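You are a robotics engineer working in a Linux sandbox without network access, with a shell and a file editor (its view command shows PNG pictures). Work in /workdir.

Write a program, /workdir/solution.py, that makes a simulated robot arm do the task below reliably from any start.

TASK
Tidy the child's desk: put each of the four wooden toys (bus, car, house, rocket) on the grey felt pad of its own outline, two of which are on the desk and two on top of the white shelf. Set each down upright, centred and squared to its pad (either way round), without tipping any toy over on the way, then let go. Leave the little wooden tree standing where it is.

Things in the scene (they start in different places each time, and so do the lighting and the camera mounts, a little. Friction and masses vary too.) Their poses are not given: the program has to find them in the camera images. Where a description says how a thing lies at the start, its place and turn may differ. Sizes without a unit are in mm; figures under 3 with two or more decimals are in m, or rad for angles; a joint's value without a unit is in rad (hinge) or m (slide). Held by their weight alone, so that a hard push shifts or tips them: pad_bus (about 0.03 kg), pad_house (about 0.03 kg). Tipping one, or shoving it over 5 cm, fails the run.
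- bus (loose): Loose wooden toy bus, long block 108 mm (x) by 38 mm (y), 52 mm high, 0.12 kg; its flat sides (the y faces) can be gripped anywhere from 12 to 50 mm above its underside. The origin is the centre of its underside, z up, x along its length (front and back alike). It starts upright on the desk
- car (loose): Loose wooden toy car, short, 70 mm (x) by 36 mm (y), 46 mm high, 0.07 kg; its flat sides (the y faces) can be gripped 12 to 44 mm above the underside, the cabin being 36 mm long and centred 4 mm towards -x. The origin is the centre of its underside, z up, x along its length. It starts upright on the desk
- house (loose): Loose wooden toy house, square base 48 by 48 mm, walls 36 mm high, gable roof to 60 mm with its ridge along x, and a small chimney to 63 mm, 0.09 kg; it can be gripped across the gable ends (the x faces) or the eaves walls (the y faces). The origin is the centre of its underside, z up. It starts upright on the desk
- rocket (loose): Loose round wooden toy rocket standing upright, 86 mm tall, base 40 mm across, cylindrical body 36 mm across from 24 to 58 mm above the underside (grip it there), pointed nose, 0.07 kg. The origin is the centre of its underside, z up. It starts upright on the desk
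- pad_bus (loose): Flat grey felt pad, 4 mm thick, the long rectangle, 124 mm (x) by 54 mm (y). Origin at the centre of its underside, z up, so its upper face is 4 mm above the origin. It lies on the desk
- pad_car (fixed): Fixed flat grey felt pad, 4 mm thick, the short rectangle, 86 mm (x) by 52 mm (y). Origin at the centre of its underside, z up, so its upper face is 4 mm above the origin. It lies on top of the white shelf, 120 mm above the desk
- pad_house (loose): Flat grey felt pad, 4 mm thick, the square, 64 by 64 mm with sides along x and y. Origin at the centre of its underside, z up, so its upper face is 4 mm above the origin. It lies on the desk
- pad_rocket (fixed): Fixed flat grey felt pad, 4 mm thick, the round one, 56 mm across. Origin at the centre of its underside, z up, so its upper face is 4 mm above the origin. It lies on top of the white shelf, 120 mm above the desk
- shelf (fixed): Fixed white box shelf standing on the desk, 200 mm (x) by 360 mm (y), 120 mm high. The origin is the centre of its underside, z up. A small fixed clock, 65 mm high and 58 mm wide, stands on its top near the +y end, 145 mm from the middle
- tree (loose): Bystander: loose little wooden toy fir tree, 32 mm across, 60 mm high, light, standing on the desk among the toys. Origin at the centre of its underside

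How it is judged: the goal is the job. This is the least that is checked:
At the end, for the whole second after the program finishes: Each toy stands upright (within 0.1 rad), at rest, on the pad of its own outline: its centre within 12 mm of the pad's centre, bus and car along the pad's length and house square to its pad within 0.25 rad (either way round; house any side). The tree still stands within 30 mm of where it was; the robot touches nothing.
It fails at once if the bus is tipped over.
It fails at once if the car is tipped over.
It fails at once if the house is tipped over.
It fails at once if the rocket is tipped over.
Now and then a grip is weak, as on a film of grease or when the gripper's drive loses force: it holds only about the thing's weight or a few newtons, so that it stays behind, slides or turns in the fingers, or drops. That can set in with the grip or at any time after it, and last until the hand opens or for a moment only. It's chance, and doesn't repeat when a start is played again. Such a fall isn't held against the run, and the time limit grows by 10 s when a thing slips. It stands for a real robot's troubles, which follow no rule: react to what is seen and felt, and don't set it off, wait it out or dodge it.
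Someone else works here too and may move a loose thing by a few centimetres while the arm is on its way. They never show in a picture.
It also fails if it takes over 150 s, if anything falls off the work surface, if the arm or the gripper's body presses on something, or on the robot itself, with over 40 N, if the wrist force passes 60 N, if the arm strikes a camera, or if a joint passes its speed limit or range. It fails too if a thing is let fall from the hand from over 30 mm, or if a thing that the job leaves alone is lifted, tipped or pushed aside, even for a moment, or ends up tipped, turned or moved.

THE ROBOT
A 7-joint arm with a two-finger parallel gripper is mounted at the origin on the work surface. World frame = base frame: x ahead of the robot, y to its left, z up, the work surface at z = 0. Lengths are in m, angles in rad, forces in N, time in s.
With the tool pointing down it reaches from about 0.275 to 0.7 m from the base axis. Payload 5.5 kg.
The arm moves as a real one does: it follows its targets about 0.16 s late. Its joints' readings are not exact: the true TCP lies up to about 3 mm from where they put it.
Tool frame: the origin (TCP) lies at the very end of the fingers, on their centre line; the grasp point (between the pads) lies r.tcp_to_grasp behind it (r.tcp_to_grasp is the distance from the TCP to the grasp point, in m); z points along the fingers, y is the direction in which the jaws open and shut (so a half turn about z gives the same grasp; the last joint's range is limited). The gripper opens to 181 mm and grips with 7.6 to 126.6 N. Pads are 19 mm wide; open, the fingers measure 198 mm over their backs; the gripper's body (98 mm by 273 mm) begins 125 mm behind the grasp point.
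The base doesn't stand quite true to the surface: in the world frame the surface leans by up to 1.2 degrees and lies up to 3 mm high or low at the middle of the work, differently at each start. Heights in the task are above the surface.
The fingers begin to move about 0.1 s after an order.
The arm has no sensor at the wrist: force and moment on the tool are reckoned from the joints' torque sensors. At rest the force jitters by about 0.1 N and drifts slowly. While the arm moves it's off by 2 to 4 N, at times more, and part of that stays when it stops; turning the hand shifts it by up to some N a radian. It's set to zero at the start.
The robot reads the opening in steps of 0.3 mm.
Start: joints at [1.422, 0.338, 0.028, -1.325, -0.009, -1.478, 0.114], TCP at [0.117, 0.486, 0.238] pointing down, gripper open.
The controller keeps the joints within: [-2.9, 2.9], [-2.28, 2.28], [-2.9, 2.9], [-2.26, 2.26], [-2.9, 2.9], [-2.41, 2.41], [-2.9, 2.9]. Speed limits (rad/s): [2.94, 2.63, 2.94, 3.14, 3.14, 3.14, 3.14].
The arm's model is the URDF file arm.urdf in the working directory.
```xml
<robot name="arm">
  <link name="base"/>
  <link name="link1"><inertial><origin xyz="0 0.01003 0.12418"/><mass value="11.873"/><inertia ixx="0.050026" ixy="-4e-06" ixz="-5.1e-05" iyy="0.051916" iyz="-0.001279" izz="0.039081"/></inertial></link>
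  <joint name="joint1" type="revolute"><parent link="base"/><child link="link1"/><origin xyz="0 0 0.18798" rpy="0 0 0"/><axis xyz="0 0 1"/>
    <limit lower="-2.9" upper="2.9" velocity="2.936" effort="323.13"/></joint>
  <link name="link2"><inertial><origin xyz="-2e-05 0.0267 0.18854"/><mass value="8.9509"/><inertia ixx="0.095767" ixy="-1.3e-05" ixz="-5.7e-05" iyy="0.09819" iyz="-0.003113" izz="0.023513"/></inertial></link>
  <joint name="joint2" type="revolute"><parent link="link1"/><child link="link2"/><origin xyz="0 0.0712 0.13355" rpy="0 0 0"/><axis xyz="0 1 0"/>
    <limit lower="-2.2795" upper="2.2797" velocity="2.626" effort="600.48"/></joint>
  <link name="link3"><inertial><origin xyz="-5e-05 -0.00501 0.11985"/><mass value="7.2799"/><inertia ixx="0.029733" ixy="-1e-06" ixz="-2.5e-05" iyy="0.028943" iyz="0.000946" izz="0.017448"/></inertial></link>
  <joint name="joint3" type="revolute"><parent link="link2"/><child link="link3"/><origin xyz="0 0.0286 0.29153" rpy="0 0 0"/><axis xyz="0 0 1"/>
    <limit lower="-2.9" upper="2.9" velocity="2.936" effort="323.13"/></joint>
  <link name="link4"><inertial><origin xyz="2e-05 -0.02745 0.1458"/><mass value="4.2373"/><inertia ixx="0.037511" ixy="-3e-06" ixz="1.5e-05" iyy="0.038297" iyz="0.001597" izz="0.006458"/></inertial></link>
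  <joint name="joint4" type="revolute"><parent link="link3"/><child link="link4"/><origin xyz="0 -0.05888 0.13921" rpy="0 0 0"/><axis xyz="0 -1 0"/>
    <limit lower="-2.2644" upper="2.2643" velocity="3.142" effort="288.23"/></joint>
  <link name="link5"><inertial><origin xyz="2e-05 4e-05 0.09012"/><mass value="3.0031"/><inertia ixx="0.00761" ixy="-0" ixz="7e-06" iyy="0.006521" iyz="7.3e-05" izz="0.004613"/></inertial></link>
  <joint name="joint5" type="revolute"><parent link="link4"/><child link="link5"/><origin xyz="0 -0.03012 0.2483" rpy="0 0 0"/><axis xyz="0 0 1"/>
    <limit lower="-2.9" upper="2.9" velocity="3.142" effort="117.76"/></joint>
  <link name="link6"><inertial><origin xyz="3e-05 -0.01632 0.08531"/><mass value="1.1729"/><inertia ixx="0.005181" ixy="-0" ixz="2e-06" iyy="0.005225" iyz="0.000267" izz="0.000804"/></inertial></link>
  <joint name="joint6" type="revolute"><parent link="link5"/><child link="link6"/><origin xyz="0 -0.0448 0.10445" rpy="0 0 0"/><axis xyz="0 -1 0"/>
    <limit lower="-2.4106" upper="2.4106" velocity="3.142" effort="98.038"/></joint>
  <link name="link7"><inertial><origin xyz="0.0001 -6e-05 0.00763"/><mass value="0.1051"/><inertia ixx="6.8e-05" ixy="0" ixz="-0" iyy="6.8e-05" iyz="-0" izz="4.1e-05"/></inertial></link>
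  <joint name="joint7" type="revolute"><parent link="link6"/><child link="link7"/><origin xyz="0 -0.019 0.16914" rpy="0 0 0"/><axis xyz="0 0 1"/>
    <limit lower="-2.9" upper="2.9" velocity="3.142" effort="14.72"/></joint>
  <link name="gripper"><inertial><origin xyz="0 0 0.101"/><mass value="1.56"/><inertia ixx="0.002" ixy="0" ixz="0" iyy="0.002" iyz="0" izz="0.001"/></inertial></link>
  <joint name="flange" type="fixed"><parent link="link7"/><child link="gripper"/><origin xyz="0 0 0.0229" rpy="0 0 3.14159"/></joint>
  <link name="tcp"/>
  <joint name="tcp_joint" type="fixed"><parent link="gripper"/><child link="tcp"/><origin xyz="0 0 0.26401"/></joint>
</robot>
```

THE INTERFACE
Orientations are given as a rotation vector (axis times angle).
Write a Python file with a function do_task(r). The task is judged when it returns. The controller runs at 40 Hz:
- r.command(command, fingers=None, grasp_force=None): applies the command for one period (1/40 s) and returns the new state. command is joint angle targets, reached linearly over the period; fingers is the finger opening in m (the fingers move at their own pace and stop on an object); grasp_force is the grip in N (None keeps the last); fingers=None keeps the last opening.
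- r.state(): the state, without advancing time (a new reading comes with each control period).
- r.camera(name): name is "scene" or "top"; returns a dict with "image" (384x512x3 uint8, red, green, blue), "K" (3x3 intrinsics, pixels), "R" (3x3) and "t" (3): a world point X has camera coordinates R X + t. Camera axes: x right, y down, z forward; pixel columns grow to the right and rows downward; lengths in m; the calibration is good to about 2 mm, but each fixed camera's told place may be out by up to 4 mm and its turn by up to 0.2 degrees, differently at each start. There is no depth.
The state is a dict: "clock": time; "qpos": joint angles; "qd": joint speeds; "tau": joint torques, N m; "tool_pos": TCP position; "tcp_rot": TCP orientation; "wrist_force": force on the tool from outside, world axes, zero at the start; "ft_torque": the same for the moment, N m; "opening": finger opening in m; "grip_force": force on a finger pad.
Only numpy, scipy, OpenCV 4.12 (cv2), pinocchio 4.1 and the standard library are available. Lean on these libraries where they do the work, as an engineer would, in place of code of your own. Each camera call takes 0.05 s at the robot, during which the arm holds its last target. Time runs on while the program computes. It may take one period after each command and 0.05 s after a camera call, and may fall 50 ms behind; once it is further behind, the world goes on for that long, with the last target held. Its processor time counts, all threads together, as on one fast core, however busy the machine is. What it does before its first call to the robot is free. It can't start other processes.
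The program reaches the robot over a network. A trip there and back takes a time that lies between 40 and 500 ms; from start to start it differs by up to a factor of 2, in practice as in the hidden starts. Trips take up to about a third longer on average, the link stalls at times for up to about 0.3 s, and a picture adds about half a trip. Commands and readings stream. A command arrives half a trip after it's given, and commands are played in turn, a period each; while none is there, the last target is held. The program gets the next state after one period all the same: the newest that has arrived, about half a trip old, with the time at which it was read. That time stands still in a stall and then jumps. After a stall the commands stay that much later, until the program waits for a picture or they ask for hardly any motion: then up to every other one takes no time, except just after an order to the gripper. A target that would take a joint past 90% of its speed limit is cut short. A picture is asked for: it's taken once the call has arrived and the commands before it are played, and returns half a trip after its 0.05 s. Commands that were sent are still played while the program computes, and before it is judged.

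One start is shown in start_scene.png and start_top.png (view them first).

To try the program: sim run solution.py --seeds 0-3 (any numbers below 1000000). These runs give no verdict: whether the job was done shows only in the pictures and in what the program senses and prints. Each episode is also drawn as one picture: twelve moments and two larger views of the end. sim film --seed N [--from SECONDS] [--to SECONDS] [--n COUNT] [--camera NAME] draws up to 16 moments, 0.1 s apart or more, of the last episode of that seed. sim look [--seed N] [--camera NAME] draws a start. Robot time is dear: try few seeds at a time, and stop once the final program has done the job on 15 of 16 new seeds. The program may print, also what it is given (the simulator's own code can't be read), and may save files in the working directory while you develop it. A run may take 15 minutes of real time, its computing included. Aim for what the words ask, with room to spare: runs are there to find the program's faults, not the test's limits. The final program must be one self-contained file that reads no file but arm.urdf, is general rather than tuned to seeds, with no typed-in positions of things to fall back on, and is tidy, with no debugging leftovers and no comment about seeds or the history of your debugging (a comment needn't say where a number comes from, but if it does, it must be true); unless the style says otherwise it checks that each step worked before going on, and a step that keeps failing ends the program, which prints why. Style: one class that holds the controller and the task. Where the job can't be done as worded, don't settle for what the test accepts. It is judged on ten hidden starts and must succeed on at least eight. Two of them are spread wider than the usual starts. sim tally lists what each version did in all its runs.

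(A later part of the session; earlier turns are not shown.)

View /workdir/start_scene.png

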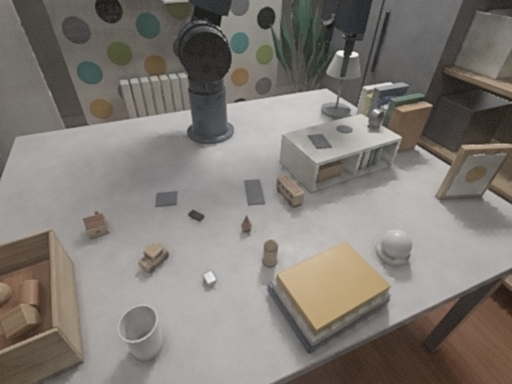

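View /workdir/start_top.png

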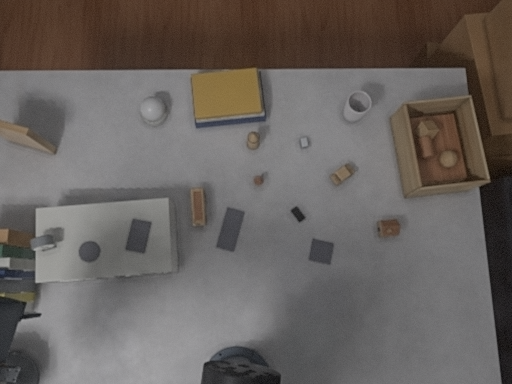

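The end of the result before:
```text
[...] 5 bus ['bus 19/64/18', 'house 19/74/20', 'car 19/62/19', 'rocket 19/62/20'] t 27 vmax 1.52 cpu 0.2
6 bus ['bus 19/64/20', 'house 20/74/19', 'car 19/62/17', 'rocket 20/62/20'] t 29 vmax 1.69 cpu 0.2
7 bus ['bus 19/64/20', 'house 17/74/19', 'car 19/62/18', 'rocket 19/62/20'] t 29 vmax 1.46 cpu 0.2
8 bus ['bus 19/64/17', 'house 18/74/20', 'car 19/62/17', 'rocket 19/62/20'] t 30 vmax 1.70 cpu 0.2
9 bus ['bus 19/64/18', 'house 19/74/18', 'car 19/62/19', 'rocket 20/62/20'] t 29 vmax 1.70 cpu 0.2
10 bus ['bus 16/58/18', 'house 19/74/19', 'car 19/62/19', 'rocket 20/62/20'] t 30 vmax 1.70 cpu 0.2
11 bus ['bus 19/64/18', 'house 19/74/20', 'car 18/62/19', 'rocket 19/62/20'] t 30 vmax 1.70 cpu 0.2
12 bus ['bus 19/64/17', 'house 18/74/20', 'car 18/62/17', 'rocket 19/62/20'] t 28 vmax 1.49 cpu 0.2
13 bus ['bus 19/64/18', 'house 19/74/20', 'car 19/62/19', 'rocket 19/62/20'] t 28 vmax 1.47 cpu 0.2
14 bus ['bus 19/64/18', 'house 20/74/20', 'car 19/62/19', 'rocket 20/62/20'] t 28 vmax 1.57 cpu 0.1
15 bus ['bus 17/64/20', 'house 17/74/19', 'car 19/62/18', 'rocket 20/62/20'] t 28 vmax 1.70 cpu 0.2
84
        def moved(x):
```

```bash
cd /workdir; python3 dev/mk.py; time sim run dev/traced.py --seeds 0-1
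```

```text
seed 0: ran (76.3 s, 3.93 s of it while the program computed)
  peaks (forces smoothed over 0.04 s; joint_speed as a share of its limit): {'wrist_N': 29.31, 'joint_speed': 0.47}
  printed:
    0.3 survey  bus 0.85 car 0.84 house 0.86 rocket 0.87 tree 0.80
    5.2 pick bus merit 19.6 open 64
    8.9   inhand bus 0.89 [-0.2  1.2 -3.9] 0.04 open 38.0 F 14.0
    11.3   inhand bus 0.75 [-4.2 -0.8 -2.7] -0.05 open 38.0 F 14.0
    13.3   touch True dz 1.6
    18.3 survey  bus 0.80[1.6mm -0.04] hand-err [-0.3  1.5] car 0.84 house 0.86 rocket 0.87 tree 0.82
    22.1 pick house merit 19.1 open 74
    25.9   inhand house 0.88 [-0.1  0.2 -1.1] -0.03 open 48.0 F 14.0
    28.5   inhand house 0.79 [-0.  -0.3 -1. ] 0.01 open 48.0 F 14.0
    30.6   touch True dz 1.8
    36.2 survey  bus 0.80[1.4mm -0.04] car 0.84 house 0.84[0.5mm -0.01] hand-err [0.5 0. ] rocket 0.87 tree 0.82
    39.7 pick car merit 19.0 open 62
    44.2   inhand car 0.83 [-0.7 -0.2 -4.9] -0.07 open 36.2 F 14.0
    46.6   inhand car 0.77 [-0.2  2.5  1.2] 0.29 open 36.2 F 14.0
    the car has slipped
    48.4   inhand car 0.81 [-0.2  4.1 -2.5] 0.12 open 36.2 F 14.0
    50.1   touch True dz 6.0
    54.9 survey  bus 0.80[1.4mm -0.04] car 0.80[4.5mm -0.08] hand-err [-4.7  1.4] house 0.84[0.5mm -0.00] rocket 0.87 tree 0.81
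    58.6 pick rocket merit 19.6 open 62
    62.7   inhand rocket 0.85 [ 0.1  0.3 -1.6] -0.02 open 35.6 F 14.0
    67.6   inhand rocket 0.54 [ 1.6 -0.5 -4.3] -0.08 open 35.6 F 14.0
    67.6   inhand rocket 0.59 [  1.6  -0.6 -16.1] -0.08 open 35.6 F 14.0
    67.6   inhand rocket 0.66 [  0.8  -1.3 -27.1] -0.04 open 35.6 F 14.0
    69.6   touch True dz 1.6
    74.3 survey  bus 0.80[1.4mm -0.04] car 0.81[4.5mm -0.07] house 0.84[0.5mm 0.02] rocket 0.77[1.9mm 0.00] hand-err [0.4 1.9] tree 0.81
    all four toys stand on their pads
seed 1: ran (116.48 s, 6.28 s of it while the program computed)
  peaks (forces smoothed over 0.04 s; joint_speed as a share of its limit): {'wrist_N': 31.05, 'joint_speed': 0.4}
  printed:
    0.3 survey  bus 0.88 car 0.87 house 0.89 rocket 0.86 tree 0.82
    5.0 pick bus merit 19.1 open 64
    8.6   inhand bus 0.43 [-1.3 -0.1 -0.7] -0.04 open 38.0 F 14.0
    8.6   inhand bus 0.42 [ -1.3  -0.4 -10.8] -0.05 open 38.0 F 14.0
    8.6   inhand bus 0.45 [ -1.2  -0.3 -24.9] -0.04 open 38.0 F 14.0
    11.6   inhand bus 0.87 [-0.3 -2.3 -1.9] 0.09 open 38.0 F 14.0
    13.5   touch True dz 3.0
    18.9 survey  bus 0.84[4.1mm 0.03] hand-err [-4.  -0.5] car 0.87 house 0.90 rocket 0.87 tree 0.82
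    23.2 pick house merit 19.4 open 74
    27.4   inhand house 0.92 [-0.2 -1.4 -0.6] -0.04 open 48.0 F 14.0
    31.1   inhand house 0.85 [ 0.4 -2.7 -1.8] 0.04 open 48.0 F 14.0
    33.2   touch True dz -0.0
    38.2 survey  bus 0.84[4.2mm 0.03] car 0.87 house 0.85[2.2mm -0.08] hand-err [ 0.9 -2. ] rocket 0.87 tree 0.82
    42.4 pick car merit 19.2 open 62
    45.9   inhand car 0.89 [-0.1 -3.7  0.1] 0.17 open 35.9 F 14.0
    48.2   touch True dz -123.8
    the car slipped on being lifted
    54.1 survey  bus 0.84[4.1mm 0.03] car 0.87 hand-err [-128.7  676.4] house 0.85[2.1mm -0.07] rocket 0.87 tree 0.83
    58.3 pick car merit 19.2 open 62
    62.1   inhand car 0.89 [-0.1 -3.4  0. ] 0.17 open 35.9 F 14.0
    64.6   touch True dz -123.6
    the car slipped on being lifted
    70.5 survey  bus 0.84[4.1mm 0.03] car 0.87 hand-err [-128.9  674.8] house 0.85[2.1mm -0.07] rocket 0.87 tree 0.82
    74.7 pick car merit 19.2 open 62
    78.3   inhand car 0.88 [-0.1 -3.4  0.4] 0.17 open 35.9 F 14.0
    80.6   touch True dz -123.9
    the car slipped on being lifted
    86.5 survey  bus 0.84[4.1mm 0.03] car 0.87 hand-err [-127.9  673.7] house 0.85[2.2mm -0.08] rocket 0.87 tree 0.82
    90.8 pick car merit 19.2 open 62
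    the car slipped on being lifted
    98.8 survey  bus 0.84[4.0mm 0.03] car 0.87 house 0.85[2.3mm -0.08] rocket 0.87 tree 0.82
    102.8 pick car merit 19.2 open 62
    106.2   inhand car 0.89 [-0.1 -3.1  0.3] 0.16 open 35.9 F 14.0
    108.5   touch True dz -123.9
    the car slipped on being lifted
    114.3 survey  bus 0.84[4.2mm 0.03] car 0.87 hand-err [-128.8  670.4] house 0.85[2.2mm -0.08] rocket 0.87 tree 0.82
    stopped: the car is not on its pad after 5 tries
seed 0 drawn, picture: /workdir/pics/film_20_0.png
seed 1 drawn, picture: /workdir/pics/film_20_1.png
2 run

real	0m50.908s
user	0m0.027s
sys	0m0.000s
```

```bash
cd /workdir; cat > dev/show.py <<'E'
import sys,glob,pickle,cv2,numpy as np
sys.path[:0]=['.','dev']
import solution as S, off
def load(k): return pickle.load(open(sorted(glob.glob('dev/runs/*'))[k],'rb'))
def mk(pic):
    n,shot,st,wood,pads,shelf,P=pic
    class R:
        tcp_to_grasp=.0115
        def state(s): return st
    t=S.DeskTidier(R()); t.wood,t.pads,t.shelf=wood,pads,shelf; t.projection=lambda v,e=None:P
    v=t.develop(n,shot); t.views=[v]; return t,v
if __name__=='__main__':
  tiles=[]
  for k in sys.argv[1:]:
    L=load(int(k))
    for pic in L['pics']:
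        if pic[0]=='scene' and pic[2]['grip_force']>1:
            t,v=mk(pic); u,w=S.project(v.P,t.hand()[:3,3]).astype(int); sl=np.s_[w-35:w+35,u-35:u+35]
            m=np.dstack([v.wood*255]*3); m[v.hidden,0]=160; m[v.furniture,1]=0
            im=cv2.resize(np.hstack([pic[1]['image'][sl][...,::-1],m[sl].astype(np.uint8)]),None,fx=3,fy=3,interpolation=2)
            cv2.putText(im,'%s %.1f'%(k,pic[2]['clock']),(3,14),0,.5,(0,0,255)); tiles.append(im)
  while len(tiles)%4: tiles.append(tiles[0]*0)
  cv2.imwrite('dev/m.png',np.vstack([np.hstack(tiles[i:i+4]) for i in range(0,len(tiles),4)]))
E
python3 dev/show.py 0 1
```

View /workdir/dev/m.png

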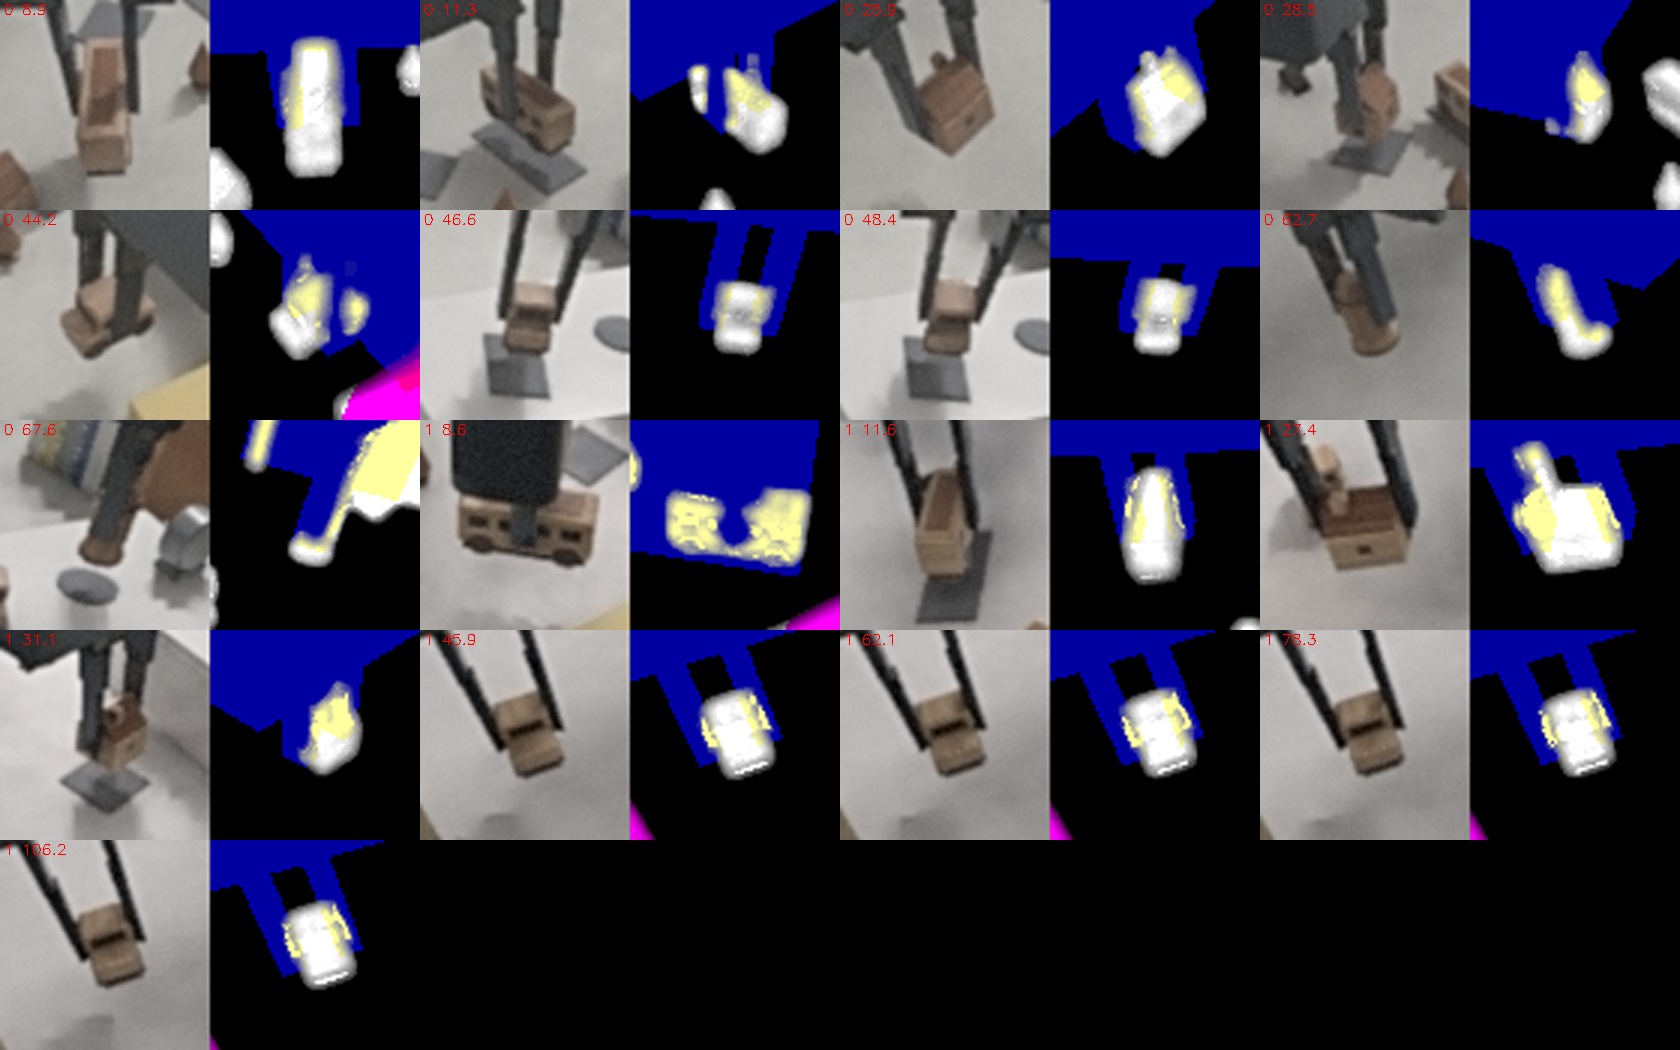

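```bash
cd /workdir; export OMP_NUM_THREADS=1 OPENBLAS_NUM_THREADS=1; python3 - <<'E'
s=open('solution.py').read()
a="""                expit(-np.min([outside(hull(o), uv) for o in self.outlines(name, view, T)], 0) / .6)
                for view, uv, _ in samples])"""
b="""                expit((HALO - np.min([outside(hull(o), uv) for o in self.outlines(name, view, T)], 0))
                      / BLUR) for view, uv, _ in samples])"""
assert a in s
s=s.replace(a,b).replace("MIN_TOY_SCORE, GOOD","HALO, BLUR = .5, .6          # how far the colour of wood bleeds in a picture, in pixels\nMIN_TOY_SCORE, GOOD",1)
open('solution.py','w').write(s)
E
cat > dev/tune.py <<'E'
import sys; sys.path[:0]=['.','dev']
import numpy as np, solution as S, off
from solution import *
Ts=[]
for k in range(0,16):
    t=S.DeskTidier(off.Fake(f'dev/data/s{k}.pkl')); t.first_survey(); Ts.append(t)
def sc(n): return np.mean([t.settle_toy(n,t.views,t.wood[n],t.wood)[0] for t in Ts])
for h in (.2,.5,.8):
  for b in (.5,.7):
    S.HALO,S.BLUR=h,b; print(h,b,[round(sc(n),3) for n in WOOD])
S.HALO,S.BLUR=.5,.6
M=dict(car=(lambda p:[prism(rectangle(.070,p[4]),p[0],p[1]),prism(rectangle(p[3],p[2])-[p[5],0],p[1],.046)],[.004,.027,.034,.036,.036,.004]),
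 bus=(lambda p:[prism(rectangle(.108,p[1]),p[0],p[2])],[.004,.038,.052]),
 house=(lambda p:[solid((rectangle(p[0],p[1]),0),(rectangle(p[0],p[2]),.036),(rectangle(p[0],.001),p[3]))],[.048,.048,.048,.06]),
 rocket=(lambda p:[prism(circle(.040),0,p[0]),solid((circle(.036),.01),(circle(.036),p[1]),(circle(p[2],4),.086))],[.01,.062,.004]),
 tree=(lambda p:[prism(circle(p[0]),0,p[1]),solid((circle(p[2]),p[1]),(circle(.002,4),p[3]))],[.024,.016,.032,.06]))
for n,(f,p) in M.items():
    p=np.array(p); WOOD[n].parts=f(p); best=sc(n); b0=best
    for it in range(3):
        for i in range(len(p)):
            for d in (.002,-.002):
                q=p.copy(); q[i]+=d; WOOD[n].parts=f(q); v=sc(n)
                if v>best+.001: best,p=v,q; break
    print(n,p*1000,b0,best)
E
python3 dev/tune.py; python3 - <<'E'
import sys; sys.path[:0]=['dev']
import show,numpy as np
np.set_printoptions(precision=1,suppress=True)
L=show.load(1)
for i,(p,o,s,h) in enumerate(L['steps']):
    if 92.6<s['clock']<95.5 and i%3==0: print(round(s['clock'],2),(s['tool_pos']*1000),(s['tool_pos']-p)*1000,round(o*1000),round(s['opening']*1000,1),round(s['grip_force'],1),s['wrist_force'],h)
print()
for i,(p,o,s,h) in enumerate(L['steps']):
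    if 11.5<s['clock']<16.5 and i%4==0: print(round(s['clock'],2),(s['tool_pos']*1000),(s['tool_pos']-p)*1000,round(o*1000),round(s['opening']*1000,1),round(s['grip_force'],1),s['wrist_force'],h)
E
```

```text
0.2 0.5 [np.float64(0.849), np.float64(0.833), np.float64(0.863), np.float64(0.844), np.float64(0.785)]
0.2 0.7 [np.float64(0.855), np.float64(0.838), np.float64(0.87), np.float64(0.854), np.float64(0.782)]
0.5 0.5 [np.float64(0.831), np.float64(0.813), np.float64(0.851), np.float64(0.822), np.float64(0.743)]
0.5 0.7 [np.float64(0.835), np.float64(0.814), np.float64(0.854), np.float64(0.825), np.float64(0.732)]
0.8 0.5 [np.float64(0.809), np.float64(0.784), np.float64(0.83), np.float64(0.789), np.float64(0.689)]
0.8 0.7 [np.float64(0.81), np.float64(0.783), np.float64(0.831), np.float64(0.786), np.float64(0.676)]
car [ 8. 23. 32. 32. 34.  4.] 0.8147983354318722 0.8457516854633761
bus [ 8. 36. 48.] 0.8340266491705983 0.8658987351272998
house [46. 46. 46. 58.] 0.8537633093823066 0.8702486277082218
rocket [10. 58.  2.] 0.825248736619931 0.8361861084738433
tree [20. 14. 28. 54.] 0.7401040174209177 0.8139593190682022
92.62 [ 462.7 -431.2   14.8] [-0.1 -0.2  0.2] 24 35.9 14.0 [-1.1  2.2  0.9] None
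92.7 [ 462.7 -431.2   14.8] [-0.1 -0.2  0.2] 24 35.9 14.0 [-1.1  2.2  1.2] None
92.78 [ 462.7 -431.2   14.8] [-0.1 -0.2  0.2] 24 35.9 14.0 [-1.1  2.2  1.1] None
92.85 [ 462.7 -431.2   14.8] [-0.1 -0.2  0.1] 0 35.9 3.6 [-0.9  1.7  0.8] car
92.92 [ 462.7 -431.2   14.8] [-0.1 -0.2 -0.4] 0 35.9 2.3 [-0.9  1.7  0.8] car
93.0 [ 462.7 -431.2   14.8] [-0.1 -0.2 -2. ] 0 35.9 2.2 [-0.9  1.8  0.7] car
93.08 [ 462.7 -431.2   14.8] [-0.1 -0.2 -5.3] 0 35.9 2.2 [-1.   1.8  0.7] car
93.15 [ 462.7 -431.2   14.8] [ -0.1  -0.2 -10.2] 0 35.9 2.2 [-0.9  1.6  0.7] car
93.22 [ 462.2 -430.7   14.8] [ -0.6   0.2 -15.9] 0 35.9 2.2 [0.3 1.2 0.8] car
93.3 [ 459.1 -428.4   15.1] [ -3.8   2.6 -21.5] 0 35.9 2.2 [-1.8  2.8 -1.3] car
93.38 [ 457.9 -427.6   18.8] [ -4.9   3.4 -23.8] 0 35.9 2.2 [-2.5  2.5 -1.4] car
93.45 [ 459.4 -428.9   26.2] [ -3.4   2.  -22.4] 0 35.9 2.2 [-3.1  1.1 -2.5] car
93.53 [ 461.  -430.4   34.4] [ -1.8   0.5 -19.8] 0 35.9 2.2 [-2.2  0.2 -1.6] car
93.6 [ 461.8 -431.2   42. ] [ -1.   -0.3 -17.1] 0 35.9 2.2 [-0.3  0.6 -0.4] car
93.67 [ 462.1 -431.6   48.6] [ -0.7  -0.7 -13.8] 0 18.5 0.0 [-1.8  1.7  0.3] car
93.75 [ 462.2 -431.8   54.3] [-0.6 -0.9 -8.1] 22 4.0 0.0 [-3.4  1.5 -0.3] car
93.83 [ 462.3 -432.    58.7] [-0.5 -1.1 -3.7] 27 0.9 0.0 [-2.5  0.9  1. ] car
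93.9 [ 462.5 -432.2   61.4] [-0.4 -1.3 -1. ] 32 5.2 0.0 [-2.8  0.8  0.9] car
93.97 [ 462.2 -432.1   62.1] [-0.6 -1.2 -0.3] 38 18.5 0.0 [-3.  -0.2  0.2] car
94.05 [ 462.  -431.9   62.2] [-0.9 -0.9 -0.2] 43 27.4 0.0 [-2.8 -0.9 -0. ] car
94.12 [ 461.9 -431.8   62.3] [-0.9 -0.9 -0.1] 48 33.1 0.0 [-2.9 -1.1  0.3] car
94.2 [ 461.9 -431.8   62.3] [-0.9 -0.9 -0. ] 53 38.6 0.0 [-2.7 -1.1  0.4] car
94.28 [ 462.  -431.9   62.4] [-0.9 -0.9  0. ] 59 43.8 0.0 [-2.8 -1.   0.3] car
94.35 [ 462.  -431.8   62.4] [-0.8 -0.9  0. ] 62 48.9 0.0 [-2.9 -1.4  0.5] car
94.42 [ 462.3 -431.5   62.4] [-0.5 -0.5 -0. ] 62 54.4 0.0 [-3.  -1.   0.8] car
94.5 [ 462.3 -431.4   62.4] [-0.5 -0.5 -0. ] 62 59.6 0.0 [-2.9 -0.9  0.8] car
94.58 [ 462.4 -431.4   62.4] [-0.4 -0.4 -0. ] 62 61.4 0.0 [-3.  -0.9  0.9] car
94.65 [ 462.4 -431.3   62.4] [-0.4 -0.4 -0. ] 62 62.0 0.0 [-3.1 -0.8  1. ] car
94.72 [ 462.4 -431.3   62.4] [-0.4 -0.4 -0. ] 62 62.0 0.0 [-3.2 -1.   1. ] car
94.8 [ 462.5 -431.3   62.4] [-0.4 -0.4 -0.1] 62 62.0 0.0 [-3.2 -1.   1. ] car
94.88 [ 462.5 -431.3   62.4] [-0.4 -0.4 -0.4] 62 62.0 0.0 [-3.1 -0.9  1.1] car
94.95 [ 462.5 -431.3   62.4] [-0.3 -0.4 -0.9] 62 62.0 0.0 [-3.  -1.   1.1] car
95.03 [ 462.6 -431.3   62.4] [-0.2 -0.4 -1.5] 62 62.0 0.0 [-2.7 -1.3  1. ] car
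95.1 [ 462.4 -431.    62.6] [-0.4 -0.1 -1.8] 62 62.0 0.0 [-2.6 -0.5  1.7] car
95.17 [ 462.5 -430.8   62.9] [-0.3  0.1 -1.7] 62 62.0 0.0 [-2.6 -0.5  1.6] car
95.25 [ 462.7 -430.8   63.6] [-0.1  0.1 -1. ] 62 62.0 0.0 [-2.9 -0.8  1.4] car
95.33 [ 462.9 -430.9   64.2] [ 0.  0. -1.] 62 62.0 0.0 [-3.5 -0.6  1.4] None
95.4 [ 462.9 -431.    64.6] [ 0.1 -0.  -4.3] 62 62.0 0.0 [-3.4 -0.9  1.4] None
95.47 [ 462.8 -430.9   64.9] [ -0.    0.1 -15.6] 62 62.0 0.0 [-3.6 -1.1  0.7] None

11.64 [ 448.2 -240.7   60. ] [0.4 0.6 0.1] 0 38.0 14.0 [-1.8  1.6 -1.2] bus
11.74 [ 448.1 -240.7   59.9] [0.3 0.6 0.4] 0 38.0 14.0 [-1.8  1.6 -1.4] bus
11.84 [ 448.  -241.1   59.9] [0.1 0.2 2.1] 0 38.0 14.0 [-2.4  0.8 -1.4] bus
11.94 [ 448.  -241.2   59.5] [0.2 0.1 6.4] 0 38.0 14.0 [-2.3  0.8 -1.2] bus
12.04 [ 448.2 -241.4   58. ] [ 0.4 -0.1 11.6] 0 38.0 14.0 [-2.4  0.4 -0.6] bus
12.14 [ 448.3 -241.4   54. ] [ 0.5 -0.2 14.4] 0 38.0 14.0 [-2.7  0.6 -0.3] bus
12.24 [ 448.  -241.3   47.7] [ 0.2 -0.  12.8] 0 38.0 14.0 [-3.5  2.2 -0.3] bus
12.34 [ 447.5 -241.1   40.9] [-0.3  0.2  7.7] 0 38.0 14.0 [-3.3  1.2  0.3] bus
12.44 [ 447.1 -240.9   35.7] [-0.7  0.3  2.9] 0 38.0 14.0 [-4.7  0.9  1.1] bus
12.54 [ 447.2 -241.    33.4] [-0.6  0.3  0.5] 0 38.0 14.0 [-4.4  1.9  1.5] bus
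12.64 [ 447.6 -241.2   33. ] [-0.2  0.1  0.1] 0 38.0 14.0 [-4.7  2.6  2.2] bus
12.74 [ 447.9 -241.3   32.9] [ 0.  -0.   0.2] 0 38.0 14.0 [-4.9  2.7  2.4] bus
12.84 [ 447.9 -241.3   32.9] [ 0.1 -0.   0.7] 0 38.0 14.0 [-4.9  2.7  2.3] bus
12.94 [ 447.9 -241.3   32.8] [ 0.1 -0.1  1.5] 0 38.0 14.0 [-4.9  2.8  2.3] bus
13.04 [ 448.1 -241.4   32.7] [ 0.3 -0.1  2.5] 0 38.0 14.0 [-4.8  2.5  2.6] bus
13.14 [ 448.1 -241.4   31.9] [ 0.3 -0.1  2.9] 0 38.0 14.0 [-4.9  2.2  2.3] bus
13.24 [ 447.9 -241.3   30.6] [ 0.1 -0.1  2.8] 0 38.0 14.0 [-4.9  2.4  2.1] bus
13.34 [ 447.8 -241.3   29.2] [-0.  -0.   2.6] 0 38.0 14.0 [-4.2  2.5  2.3] bus
13.44 [ 447.8 -241.3   28. ] [-0.   0.   2.6] 0 38.0 14.0 [-3.9  2.7  3.1] bus
13.54 [ 448.  -241.3   27.4] [ 0.2 -0.   2.3] 41 38.0 14.0 [-5.3  9.9 30. ] None
13.64 [ 448.3 -241.4   26.9] [ 0.5 -0.1  1.8] 48 38.0 14.0 [-5.7 10.  31.8] None
13.74 [ 448.3 -241.4   25.8] [ 0.5 -0.2  0.7] 54 41.0 0.0 [-4.   2.8  2.5] None
13.84 [ 447.6 -241.1   25. ] [-0.2  0.1 -0.1] 54 46.8 0.0 [-3.2  3.1  1.3] None
13.94 [ 447.6 -241.1   24.9] [-0.2  0.2 -0.2] 54 52.6 0.0 [-3.3  3.3  1.2] None
14.04 [ 447.6 -241.1   24.9] [-0.2  0.2 -0.2] 54 53.8 0.0 [-3.3  3.4  1.3] None
14.14 [ 447.6 -241.1   24.9] [-0.2  0.2 -0.2] 54 54.1 0.0 [-3.3  3.4  1.3] None
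14.24 [ 447.6 -241.1   24.9] [-0.2  0.2 -0.5] 54 54.1 0.0 [-3.1  3.5  1.2] None
14.34 [ 447.6 -241.1   24.9] [-0.2  0.2 -1.8] 54 54.1 0.0 [-3.1  3.5  1.2] None
14.44 [ 447.6 -241.1   24.9] [-0.2  0.2 -4.5] 54 54.1 0.0 [-3.2  3.4  1.1] None
14.54 [ 447.6 -241.1   24.9] [-0.2  0.2 -7.9] 54 54.1 0.0 [-3.1  3.5  1.2] None
14.64 [ 445.6 -240.3   25.2] [ -2.2   0.9 -10.4] 54 54.1 0.0 [-3.   3.8  1. ] None
14.74 [ 443.2 -239.5   27.6] [-4.6  1.8 -9.2] 54 54.1 0.0 [-3.1  3.1  0.1] None
14.84 [ 445.2 -240.4   32.3] [-2.6  0.9 -4.8] 54 54.1 0.0 [-3.2  3.9 -0.1] None
14.94 [ 447.  -241.2   35.7] [-0.8  0.1 -1.6] 54 54.1 0.0 [-5.   4.2  0.2] None
15.04 [ 447.3 -241.3   36.7] [-0.5 -0.1 -1.6] 54 54.1 0.0 [-4.6  3.1 -0.5] None
15.14 [ 447.3 -241.3   36.9] [-0.6 -0.  -6. ] 54 54.1 0.0 [-4.6  2.5 -0.2] None
15.24 [ 447.  -241.2   37.8] [ -0.9   0.  -15.1] 54 54.1 0.0 [-4.2  3.  -1.8] None
15.34 [ 446.6 -241.2   41.8] [ -1.2   0.1 -23.2] 54 54.1 0.0 [-3.9  2.2 -2.3] None
15.44 [ 446.8 -241.5   50.7] [ -1.   -0.2 -23. ] 54 54.1 0.0 [-2.6  2.3 -1. ] None
15.54 [ 447.8 -242.2   62.6] [  0.   -0.9 -14.6] 54 54.1 0.0 [-3.5  2.  -2. ] None
15.64 [ 448.8 -242.8   72.4] [ 1.  -1.6 -5.4] 54 54.1 0.0 [-4.9  0.8 -1.6] None
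15.74 [ 448.7 -242.9   77.1] [ 0.9 -1.6 -1.4] 54 54.1 0.0 [-5.3  2.2 -1.1] None
15.84 [ 447.9 -242.2   77.8] [ 0.1 -0.9 -7.1] 54 54.1 0.0 [-5.3  2.3 -2. ] None
15.94 [ 447.1 -241.5   78.4] [ -0.7  -0.2 -30. ] 54 54.1 0.0 [-5.6  2.  -2.5] None
16.04 [ 445.6 -240.6   83.9] [ -2.9  -0.5 -68. ] 54 54.1 0.0 [-6.7  1.3 -3. ] None
16.14 [ 444.3 -240.   103.5] [ -8.7  -8.7 -94.6] 54 54.1 0.0 [-3.9  0.3 -4.7] None
16.24 [ 445.4 -240.3  140.8] [-20.1 -36.3 -86.4] 54 54.1 0.0 [-4.8  1.8 -1.7] None
16.34 [ 452.2 -235.1  185. ] [-30.7 -78.  -51.7] 54 54.1 0.0 [-4.5 -2.7  1.7] None
16.44 [ 465.  -213.5  217.9] [ -32.2 -113.1  -20.1] 54 54.1 0.0 [-5.3 -0.6  2.9] None
```

```bash
cd /workdir; export OMP_NUM_THREADS=1 OPENBLAS_NUM_THREADS=1; cat > dev/ed.py <<'E'
class Ed:
    def __init__(s): s.s=open('solution.py').read()
    def rep(s,a,b):
        assert s.s.count(a)==1,(s.s.count(a),a); s.s=s.s.replace(a,b)
    def span(s,a,b,new):
        assert s.s.count(a)==1,a
        i=s.s.index(a); j=s.s.index(b,i); s.s=s.s[:i]+new+s.s[j:]
    def save(s): open('solution.py','w').write(s.s)
E
python3 - <<'E'
import sys; sys.path[:0]=['dev']
from ed import Ed
e=Ed()
e.rep("""                expit((HALO - np.min([outside(hull(o), uv) for o in self.outlines(name, view, T)], 0))
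                      / BLUR) for view, uv, _ in samples])""","""                expit(-np.min([outside(hull(o), uv) for o in self.outlines(name, view, T)], 0) / .7)
                for view, uv, _ in samples])""")
e.rep("HALO, BLUR = .5, .6          # how far the colour of wood bleeds in a picture, in pixels\n","")
e.rep("rectangle(.108, .038), .004, .052","rectangle(.108, .038), .005, .051")
e.rep("rectangle(.070, .036), .004, .027","rectangle(.070, .036), .005, .026")
e.rep("[.004, 0], .027, .046","[.004, 0], .026, .046")
e.rep("(circle(.036), .062)","(circle(.036), .060)")
e.rep("prism(circle(.024), 0, .016), solid((circle(.032), .016)","prism(circle(.022), 0, .015), solid((circle(.032), .015)")
e.span("        T, half = self.hand(), self.state","        mask = np.zeros(shape, np.uint8)",'''        T, opening = self.hand(), self.state["opening"]
        finger = rectangle(FINGER_WIDTH + .008, FINGER_THICKNESS + .008)
        solids = [prism(finger + [0, side * (opening + FINGER_THICKNESS) / 2], -BODY_ABOVE_TIP, .004)
                  for side in (-1, 1)]
        solids += [prism(rectangle(.04, opening + .1), -.14, -.12),    # finger carriages
                   prism(rectangle(.07, .28), -.27, -.133)]            # housing
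        solids = [transform(T, points) for points in solids]
        joints = [self.data.oMi[i].translation for i in range(1, 8)]
        ball = solid((circle(2 * LINK_RADIUS), 0)) @ view.R
        solids += [np.vstack([a + ball, b + ball]) for a, b in zip(joints, joints[1:])]
''')
e.rep("""        return view.K @ pin.exp3(error[:3]) @ np.c_[view.R, view.t + error[3:]]""",
"""        return view.K @ pin.exp3(error[:3]) @ np.c_[view.R, view.t + error[3:]] @ pose(self.offset)""")
e.rep("""        self.wood, self.pads, self.shelf = {}, {}, None
""","""        self.offset = np.zeros(3)     # where the cameras see the hand, less where the arm puts it
        self.wood, self.pads, self.shelf = {}, {}, None
""")
e.rep("""    def map_clutter(self):""","""    def register(self, name, released):
        \"\"\"A toy was let go midway between the jaws: shift the cameras' world to agree.\"\"\"
        jaws = released[:3, 1]
        error = jaws @ (self.wood[name] - released)[:3, 3]
        if abs(error) < .012:
            shift = .6 * error * jaws
            self.offset = self.offset + shift
            for T in [*self.pads.values(), *self.wood.values(), self.shelf]:
                T[:3, 3] -= shift

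    def map_clutter(self):""")
e.rep("""        self.state = self.robot.command(self.q, fingers=self.opening, grasp_force=GRIP_FORCE)
""","""        if self.held and self.weak():
            self.force = FIRM_FORCE
        self.state = self.robot.command(self.q, fingers=self.opening, grasp_force=self.force)
""")
e.rep("""        self.opening = float(self.state["opening"])""","""        self.opening, self.force = float(self.state["opening"]), GRIP_FORCE""")
e.rep("WORK_RADII = (","FIRM_FORCE = 60.0            # asked for when the grip weakens\nWORK_RADII = (")
e.rep(".6, .25, .08, .012",".6, .25, .08, .010")
e.rep("RELEASE_GAP, HOVER = .008, .035","RELEASE_GAP, HOVER = .009, .05")
e.rep("""        for end in waypoints:
            start, change = path[-1], end - path[-1]""","""        for end, speed in zip(waypoints, np.broadcast_to(speeds, len(waypoints))):
            start, change = path[-1], end - path[-1]""")
e.rep("def move(self, waypoints, speed, stop=None)","def move(self, waypoints, speeds, stop=None)")
e.span("    def rise(self","    def set_fingers",'''    def rise(self, height, stop=None):
        """Go straight up, creeping at first: joints that reverse do not start together."""
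        up = np.array([0, 0, 1, 0, 0])
        return self.move([self.target + .004 * up, self.target + max(height, .004) * up],
                         [TOUCH_SPEED, NEAR_SPEED * 1.5], stop)

''')
e.rep("""            self.move([up, over, goal], CARRY_SPEED, stop=self.dropped)
        else:
            self.move([up, over, goal], FREE_SPEED)
        self.settle()
""","""            self.move([up, over, goal], CARRY_SPEED, stop=self.dropped)
        else:
            self.move([up, over, goal], FREE_SPEED)
""")
e.rep("""    def look(self, *names):
""","""    def look(self, *names):
        self.settle()
""")
e.rep("""            if behind < .0012 and np.abs(self.state["qd"]).max() < .03:
""","""            if (behind < .0012 and np.abs(self.state["qd"]).max() < .03) or self.dropped():
""")
e.span("    def dropped(self):","    def approach",'''    def dropped(self):
        return bool(self.held) and self.state["opening"] < self.held.width - SQUEEZE / 2

    def weak(self):
        return self.state["grip_force"] < GRIP_FORCE / 2

''')
e.rep("TOUCH_FORCE = 3.5\n","TOUCH_FORCE = 3.5\nSQUEEZE = .008               # how far the fingers are told to close beyond a toy's sides\n")
e.span("        standoff, opening = self.standoff","    # ============================================================== the task",'''        standoff = self.standoff(name, T)
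        self.move([self.coordinates(T)], NEAR_SPEED)
        self.settle()
        self.set_fingers(width - SQUEEZE)
        in_hand = np.linalg.inv(T) @ self.wood[name]
        in_hand[1, 3] = 0.0           # closing centres the toy between the jaws
        self.held = SimpleNamespace(name=name, width=self.state["opening"], pose=in_hand, slide=0.0)
        if abs(self.held.width - width) > SQUEEZE / 2 or self.weak():
            print(f"no good grip on the {name}")
            self.held.width = width
            self.let_go()
            return False
        if not self.rise(standoff, stop=self.weak) and self.check_grip():
            return True
        print(f"the {name} slipped on being lifted")
        self.set_down(pose(self.wood[name][:3, 3] - (T @ self.held.pose)[:3, 3]) @ T)
        return False

    def check_grip(self):
        """See whether the toy is still as it was gripped, and note how it sits if not."""
        if not self.dropped():
            self.look("scene")
        if self.dropped():
            return False
        hand, held = self.hand(), self.held
        pivot = pose([0, 0, -self.robot.tcp_to_grasp])

        def seat(x):
            return pivot @ pose(pitch=x[3]) @ pose(x[:3]) @ np.linalg.inv(pivot) @ held.pose

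        def fit(start, spread):
            score, x = self.fit_toy(held.name, self.views, lambda x: hand @ seat(start + x),
                                    spread, self.wood)
            return score, start + x

        unmoved, (_, _, slide, pitch) = fit(np.zeros(4), [.001, .002, .003, .01])
        if unmoved < GOOD_TOY_SCORE:
            starts = np.array([[0, 0, .012, 0], [0, 0, .024, 0], [0, 0, .005, .4], [0, 0, .005, -.4]])
            score, x = max((fit(start, [.001, .002, .005, .1]) for start in starts),
                           key=lambda found: found[0])
            slide, pitch = x[2:] if score > max(GOOD_TOY_SCORE, unmoved + .1) else (0, 0)
        if slide < .007 and abs(pitch) < .25:
            return True
        held.pose = seat([0, 0, max(slide, 0), pitch if abs(pitch) > .25 else 0])
        held.slide += max(slide, 0)
        return False

    def place(self, name):
        """Carry the held toy to its pad and stand it there; return the hand's pose at release."""
        for _ in range(3):
            _, T = self.plan_placing(name, self.held.pose, self.held.width)
            self.travel(pose([0, 0, HOVER]) @ T)
            pad, firm = self.pads[name], self.check_grip()
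            if self.dropped():
                break
            if PADS[name].level == 0:
                self.track_pad(name)
            if firm and self.pads[name] is pad:
                break
            print(f"the {name}'s pad has moved" if firm else f"the {name} has slipped")
        return self.set_down(T)

    def set_down(self, T):
        """Lower the held toy until it touches, at about a hand pose, and let go.

        Returns the hand's pose at release, or None if the toy fell.
        """
        start, end = (self.coordinates(pose([0, 0, z]) @ T) for z in (.008, -.008 - self.held.slide))
        if not (self.dropped() or self.move([start], NEAR_SPEED, stop=self.dropped)):
            self.settle()
            self.held.lowering, self.force = True, GRIP_FORCE
            forces = [self.state["wrist_force"][2]] * 16

            def touched():
                forces.append(self.state["wrist_force"][2])
                return forces[-1] - np.median(forces[-16:]) > TOUCH_FORCE or self.dropped()

            self.move([end], TOUCH_SPEED, stop=touched)
        released = None if self.dropped() else self.hand()
        if released is None:
            print(f"the {self.held.name} fell from the hand")
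        self.let_go()
        return released

    def let_go(self):
        """Open the fingers and draw them up clear of the toy."""
        held, fell = self.held, self.dropped()
        self.held, self.force = None, GRIP_FORCE
        self.wood[held.name] = self.hand() @ held.pose
        if fell:
            self.opening = held.width + 2 * RELEASE_GAP
        else:
            self.set_fingers(held.width + 2 * RELEASE_GAP)
        self.rise(self.standoff(held.name, self.hand()) + held.slide)

''')
e.rep("pose=in_hand, slide=0.0)","pose=in_hand,\n                                    slide=0.0, lowering=False)")
e.rep("if self.held and self.weak():","if self.held and self.weak() and not self.held.lowering:")
e.rep("""                if self.pick(name):
                    self.place(name)
                self.travel(self.park)
""","""                released = self.place(name) if self.pick(name) else None
                self.travel(self.park)
""")
e.rep("""            missing = [name for name in TOYS if name not in self.wood]
""","""            name = released = None
            missing = [name for name in TOYS if name not in self.wood]
""")
e.rep("""                return
            self.survey()
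""","""                return
            self.survey()
            if released is not None and name in self.wood:
                self.register(name, released)
""")
e.save()
s=open('dev/mk.py').read()
s=s.replace("def _rise(s,o,h,speed=0,stop=None):\n    if speed==TOUCH_SPEED:","def _rise(s,o,h,speed=0,stop=None):\n    if speed is TOUCH_SPEED:").replace("_wrap('rise'","_wrap('move'")
s=s.replace("        _rel[s.held.name]=s.hand(); _p","        _rel[s.held.name]=s.hand(); _p").replace("del _rel[n]","_rel.pop(n)")
s=s.replace("_do=do_task","""_w=[0]
def _st(s,o):
    w=bool(s.held) and s.weak()
    if w!=_w[0]: _p(s,'  WEAK' if w else '  weak ends','z %.0f'%(s.state['tool_pos'][2]*1000),'F %.1f'%s.state['grip_force'])
    _w[0]=w
_wrap('step',_st)
_do=do_task""")
open('dev/mk.py','w').write(s)
s=open('dev/off.py').read()
s=s.replace("import solution as S","import solution as S\nS.DeskTidier.settle=lambda s:None"); open('dev/off.py','w').write(s)
E
python3 dev/off.py 3 9 | cut -c1-250; python3 dev/mk.py; sim run dev/traced.py --seeds 1-4
```

```text
3 cpu 1.47 0.43 pads [0.95, 0.91, 0.95, 0.98, 0.93, 0.89, 0.94, 0.96, 0.93, 0.9, 0.94, 0.96] {'bus': 0.89, 'car': 0.86, 'house': 0.88, 'rocket': 0.88, 'tree': 0.82} plane [-0.7 20.6  3.3]
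    view diff [-0.  -1.3] [-1.2 -0.9] [0.9 0.1] [ 1.  -0.3] [-1.   0.8] r [673. 572. 600. 687. 566. 439. 544. 607. 682.]
9 cpu 1.39 0.40 pads [0.94, 0.93, 0.95, 0.97, 0.92, 0.9, 0.9, 0.94, 0.92, 0.9, 0.9, 0.94] {'bus': 0.88, 'car': 0.87, 'house': 0.87, 'rocket': 0.88, 'tree': 0.81} plane [ 0.5 -1.6 -4.7]
    view diff [1.5 0.1] [-0.9 -1.3] [0.3 0.1] [1.5 0.1] [-3.7  1.7] r [609. 690. 667. 594. 518. 505. 449. 639. 620.]
seed 1: ran (84.72 s, 4.92 s of it while the program computed)
  peaks (forces smoothed over 0.04 s; joint_speed as a share of its limit): {'wrist_N': 29.45, 'joint_speed': 0.44}
  printed:
    0.3 survey  bus 0.90 car 0.88 house 0.90 rocket 0.88 tree 0.82
    5.0 pick bus merit 19.1 open 64
    8.7   inhand bus 0.83 [ -1.2 -12.4   9.4] -0.01 open 38.0 F 14.0
    the bus slipped on being lifted
    12.8   touch False dz -22.5
    18.2 survey  bus 0.90 hand-err [291.1  78.6] car 0.88 house 0.90 rocket 0.88 tree 0.82
    21.9 pick bus merit 19.1 open 64
    26.3   inhand bus 0.83 [ -1.4 -11.5   8.8] -0.01 open 38.0 F 14.0
    the bus slipped on being lifted
    29.4   touch True dz -13.7
    34.6 survey  bus 0.90 hand-err [292.5  74.1] car 0.88 house 0.90 rocket 0.88 tree 0.82
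    38.3 pick bus merit 19.1 open 64
    42.7   inhand bus 0.82 [ -1.8 -12.1   9.3] -0.01 open 38.0 F 14.0
    the bus slipped on being lifted
    46.0   touch True dz -14.5
    51.1 survey  bus 0.90 hand-err [292.8  72. ] car 0.88 house 0.90 rocket 0.88 tree 0.83
    54.7 pick bus merit 19.1 open 64
    58.3   inhand bus 0.83 [ -1.4 -10.4   7.6] -0.01 open 38.0 F 14.0
    the bus slipped on being lifted
    61.3   touch True dz -12.8
    66.5 survey  bus 0.90 hand-err [294.7  67.6] car 0.88 house 0.90 rocket 0.88 tree 0.82
    70.2 pick bus merit 19.1 open 64
    74.6   inhand bus 0.83 [ -2.4 -10.4   7. ] -0.01 open 38.0 F 14.0
    the bus slipped on being lifted
    77.7   touch True dz -12.3
    82.7 survey  bus 0.90 hand-err [294.9  64.8] car 0.88 house 0.90 rocket 0.88 tree 0.83
    stopped: the bus is not on its pad after 5 tries
seed 2: ran (119.54 s, 7.53 s of it while the program computed)
  peaks (forces smoothed over 0.04 s; joint_speed as a share of its limit): {'wrist_N': 27.25, 'joint_speed': 0.44}; upsets: ['bus was moved 19 mm at 4.4 s']
  printed:
    0.3 survey  bus 0.90 car 0.86 house 0.86 rocket 0.89 tree 0.83
    things have moved near the bus
    6.9 pick bus merit 18.9 open 64
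    10.5   inhand bus 0.89 [-4.1 -3.7  3.8] 0.01 open 38.0 F 13.9
    13.7   inhand bus 0.82 [-2.2 -2.4  1. ] 0.00 open 38.0 F 13.9
    16.1   touch True dz 1.1
    21.1 survey  bus 0.87[1.4mm 0.01] hand-err [-0.4  1.3] car 0.86 house 0.86 rocket 0.89 tree 0.83
    24.1 pick house merit 17.2 open 74
    28.1   inhand house 0.82 [0.5 1.1 1.6] -0.00 open 48.0 F 13.9
    30.6   inhand house 0.90 [-0.4 -1.4 -2.2] 0.00 open 48.0 F 13.9
    33.1   touch True dz 0.3
    38.5 survey  bus 0.87[1.4mm 0.01] car 0.86 house 0.85[1.7mm -0.02] hand-err [-1.5 -0.6] rocket 0.89 tree 0.83
    42.4 pick car merit 19.4 open 62
    46.0   inhand car 0.85 [-0.3 -2.3 -0.2] 0.00 open 35.9 F 14.0
    50.1   inhand car 0.86 [-0.3  0.8 -1.7] 0.00 open 35.9 F 14.0
    52.6   touch True dz 0.0
    57.0 survey  bus 0.87[1.4mm 0.01] car 0.87[0.1mm -0.05] hand-err [-0.1 -0. ] house 0.85[1.6mm -0.02] rocket 0.89 tree 0.83
    60.8 pick rocket merit 19.4 open 62
    65.7   inhand rocket 0.93 [-0.3 -1.3 -1. ] -0.00 open 35.6 F 14.0
    70.0   inhand rocket 0.73 [13.   1.7 -4.9] -0.35 open 35.6 F 14.0
    the rocket has slipped
    71.8   inhand rocket 0.73 [16.3  5.9 -2.2] -0.02 open 35.6 F 14.0
    73.8   touch True dz 3.8
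    78.2 survey  bus 0.87[1.4mm 0.01] car 0.78 house 0.85[1.6mm -0.02] rocket 0.59 hand-err [-103.5   66.9] tree 0.83
    things have moved near the rocket
    things have moved near the rocket
    things have moved near the rocket
    things have moved near the rocket
    things have moved near the rocket
    84.5 pick rocket merit 19.5 open 62
    the rocket is not where it was
    86.7 survey  bus 0.87[1.5mm 0.01] car 0.79 house 0.85[1.6mm -0.02] rocket 0.59 tree 0.83
    things have moved near the rocket
    things have moved near the rocket
    things have moved near the rocket
    things have moved near the rocket
    things have moved near the rocket
    93.8 pick rocket merit 19.5 open 62
    the rocket is not where it was
    96.2 survey  bus 0.87[1.4mm 0.01] car 0.79 house 0.85[1.5mm -0.02] rocket 0.59 tree 0.83
    things have moved near the rocket
    things have moved near the rocket
    100.8 pick rocket merit 19.6 open 62
    no good grip on the rocket
    107.5 survey  bus 0.87[1.4mm 0.01] car 0.78 house 0.85[1.6mm -0.02] rocket 0.61 tree 0.83
    things have moved near the rocket
    things have moved near the rocket
    things have moved near the rocket
    things have moved near the rocket
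    things have moved near the rocket
    114.9 pick rocket merit 19.5 open 62
    the rocket is not where it was
    117.5 survey  bus 0.87[1.5mm 0.01] car 0.79 house 0.85[1.6mm -0.02] rocket 0.61 tree 0.83
    stopped: the rocket is not on its pad after 5 tries
seed 3: ran (77.84 s, 4.04 s of it while the program computed)
  peaks (forces smoothed over 0.04 s; joint_speed as a share of its limit): {'wrist_N': 24.13, 'joint_speed': 0.5}; upsets: ['bus was moved 25 mm at 3.7 s']
  printed:
    0.3 survey  bus 0.87 car 0.86 house 0.87 rocket 0.85 tree 0.83
    things have moved near the bus
    6.1 pick bus merit 16.4 open 64
    9.8   inhand bus 0.87 [-0.2  0.2 -0.6] 0.00 open 38.3 F 13.8
    12.7   inhand bus 0.87 [-0.2  1.7 -0.1] 0.03 open 38.3 F 13.8
    15.2   touch True dz 0.8
    20.4 survey  bus 0.88[2.8mm -0.01] hand-err [-1.4  2.4] car 0.86 house 0.88 rocket 0.88 tree 0.83
    24.2 pick house merit 18.9 open 74
    28.3   inhand house 0.83 [-1.   1.2 -0.7] -0.00 open 48.0 F 14.0
    30.4   inhand house 0.80 [-0.1  1.4 -1. ] -0.00 open 48.0 F 14.0
    32.8   touch True dz 0.4
    37.9 survey  bus 0.87[2.6mm -0.01] car 0.86 house 0.86[0.4mm -0.02] hand-err [-0.1  0.4] rocket 0.88 tree 0.83
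    42.0 pick car merit 17.8 open 62
    45.8   inhand car 0.83 [-1.1  0.2  0.8] -0.00 open 36.2 F 14.0
    49.6   inhand car 0.72 [-1.7  0.5 -1.3] -0.00 open 36.2 F 14.0
    52.0   touch True dz 1.5
    56.6 survey  bus 0.88[2.7mm -0.01] car 0.84[1.7mm -0.01] hand-err [-1.6  0.4] house 0.86[0.3mm -0.01] rocket 0.88 tree 0.82
    60.3 pick rocket merit 19.3 open 62
    65.1   inhand rocket 0.90 [-0.3 -0.3 -0.3] -0.01 open 35.6 F 14.0
    68.9   inhand rocket 0.63 [ 0.7 -2.4 -0.5] 0.00 open 35.6 F 14.0
    68.9   inhand rocket 0.68 [  0.1  -0.6 -13.4] 0.06 open 35.6 F 14.0
    68.9   inhand rocket 0.77 [  0.   -0.6 -25.5] 0.06 open 35.6 F 14.0
    68.9   inhand rocket 0.69 [-0.2 -0.  -6.7] -0.31 open 35.6 F 14.0
    68.9   inhand rocket 0.73 [ 11.4  -0.  -12.7] 0.01 open 35.6 F 14.0
    71.2   touch True dz 1.4
    75.9 survey  bus 0.88[2.6mm -0.01] car 0.84[1.7mm -0.00] house 0.86[0.4mm -0.01] rocket 0.88[1.4mm 0.00] hand-err [1.3 0.5] tree 0.82
    all four toys stand on their pads
seed 4: ran (107.41 s, 6.22 s of it while the program computed)
  peaks (forces smoothed over 0.04 s; joint_speed as a share of its limit): {'wrist_N': 31.8, 'joint_speed': 0.45}
  printed:
    0.3 survey  bus 0.86 car 0.85 house 0.86 rocket 0.85 tree 0.80
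    5.3 pick bus merit 19.1 open 64
    7.4   WEAK z 24 F 6.7
    the bus slipped on being lifted
    10.4   touch False dz -11.3
    10.5   weak ends z 16 F 5.3
    15.7 survey  bus 0.85 hand-err [217.1  31. ] car 0.85 house 0.87 rocket 0.85 tree 0.81
    19.6 pick bus merit 19.1 open 64
    23.6   inhand bus 0.79 [-2.8  6.   1.2] -0.03 open 38.0 F 13.9
    26.4   inhand bus 0.80 [-10.3  -7.2   4.9] -0.00 open 38.0 F 13.9
    28.8   touch True dz 0.5
    33.6 survey  bus 0.85[3.3mm -0.02] hand-err [-3.2  0.7] car 0.85 house 0.86 rocket 0.85 tree 0.81
    37.7 pick house merit 17.6 open 74
    39.9   WEAK z 20 F 5.7
    the house slipped on being lifted
    43.0   touch False dz -11.2
    43.0   weak ends z 12 F 4.1
    48.6 survey  bus 0.85[3.3mm -0.02] car 0.85 house 0.86 hand-err [118.9 115.6] rocket 0.85 tree 0.81
    52.5 pick house merit 18.1 open 74
    56.4   inhand house 0.73 [-1.3  7.5 -1.1] -0.00 open 48.0 F 14.0
    58.2   inhand house 0.72 [-1.3  6.3 -3. ] -0.00 open 48.0 F 14.0
    58.2   inhand house 0.72 [ -0.7   4.7 -16.4] -0.02 open 48.0 F 14.0
    58.2   inhand house 0.74 [ -0.2   4.7 -29.7] -0.03 open 48.0 F 14.0
    58.2   inhand house 0.72 [-0.6  4.3 -9.9] -0.41 open 48.0 F 14.0
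    58.2   inhand house 0.58 [ 3.  7. -2.] -0.01 open 48.0 F 14.0
    60.7   touch True dz -0.7
    66.0 survey  bus 0.85[3.3mm -0.02] car 0.85 house 0.84[3.7mm -0.04] hand-err [-0.6  3.6] rocket 0.85 tree 0.81
    69.5 pick car merit 19.3 open 62
    73.7   inhand car 0.80 [-0.4 -0.3 -2.6] -0.00 open 35.9 F 14.0
    76.8   inhand car 0.79 [-0.  -0.3  0.4] 0.00 open 35.9 F 14.0
    79.9   touch True dz 1.0
    84.3 survey  bus 0.85[3.7mm -0.02] car 0.85[2.2mm -0.04] hand-err [ 2.2 -0.1] house 0.83[3.7mm -0.04] rocket 0.85 tree 0.81
    87.7 pick rocket merit 19.5 open 62
    91.8   inhand rocket 0.86 [-0.3  1.2 -0.1] -0.05 open 35.6 F 14.0
    95.5   inhand rocket 0.47 [ 1.5 -0.7 -1.8] -0.01 open 35.6 F 14.0
    95.5   inhand rocket 0.76 [ 10.8  -0.2 -16.8] -0.38 open 35.6 F 14.0
    95.5   inhand rocket 0.74 [  9.1  -0.4 -27.9] -0.31 open 35.6 F 14.0
    95.5   inhand rocket 0.75 [11.1 -0.1 -9.9] -0.79 open 35.6 F 14.0
    95.5   inhand rocket 0.73 [ 11.7   0.6 -12.6] -0.01 open 35.6 F 14.0
    the rocket has slipped
    97.3   inhand rocket 0.75 [16.7 -0.  -2. ] -0.04 open 35.6 F 14.0
    99.5   touch True dz 2.4
    104.0 survey  bus 0.85[3.8mm -0.02] car 0.85[2.2mm -0.04] house 0.84[3.7mm -0.05] tree 0.81
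    104.7 survey  bus 0.85[3.7mm -0.02] car 0.85[2.2mm -0.04] house 0.84[3.7mm -0.04] tree 0.81
    105.5 survey  bus 0.82[3.2mm -0.04] car 0.85[2.1mm -0.04] house 0.84[3.6mm -0.04] rocket 0.00 hand-err [-192.4  337.4] tree 0.81
    stopped: the rocket is not to be seen standing anywhere
seed 1 drawn, picture: /workdir/pics/film_24_1.png
seed 2 drawn, picture: /workdir/pics/film_24_2.png
seed 3 drawn, picture: /workdir/pics/film_24_3.png
seed 4 drawn, picture: /workdir/pics/film_24_4.png
4 run
```

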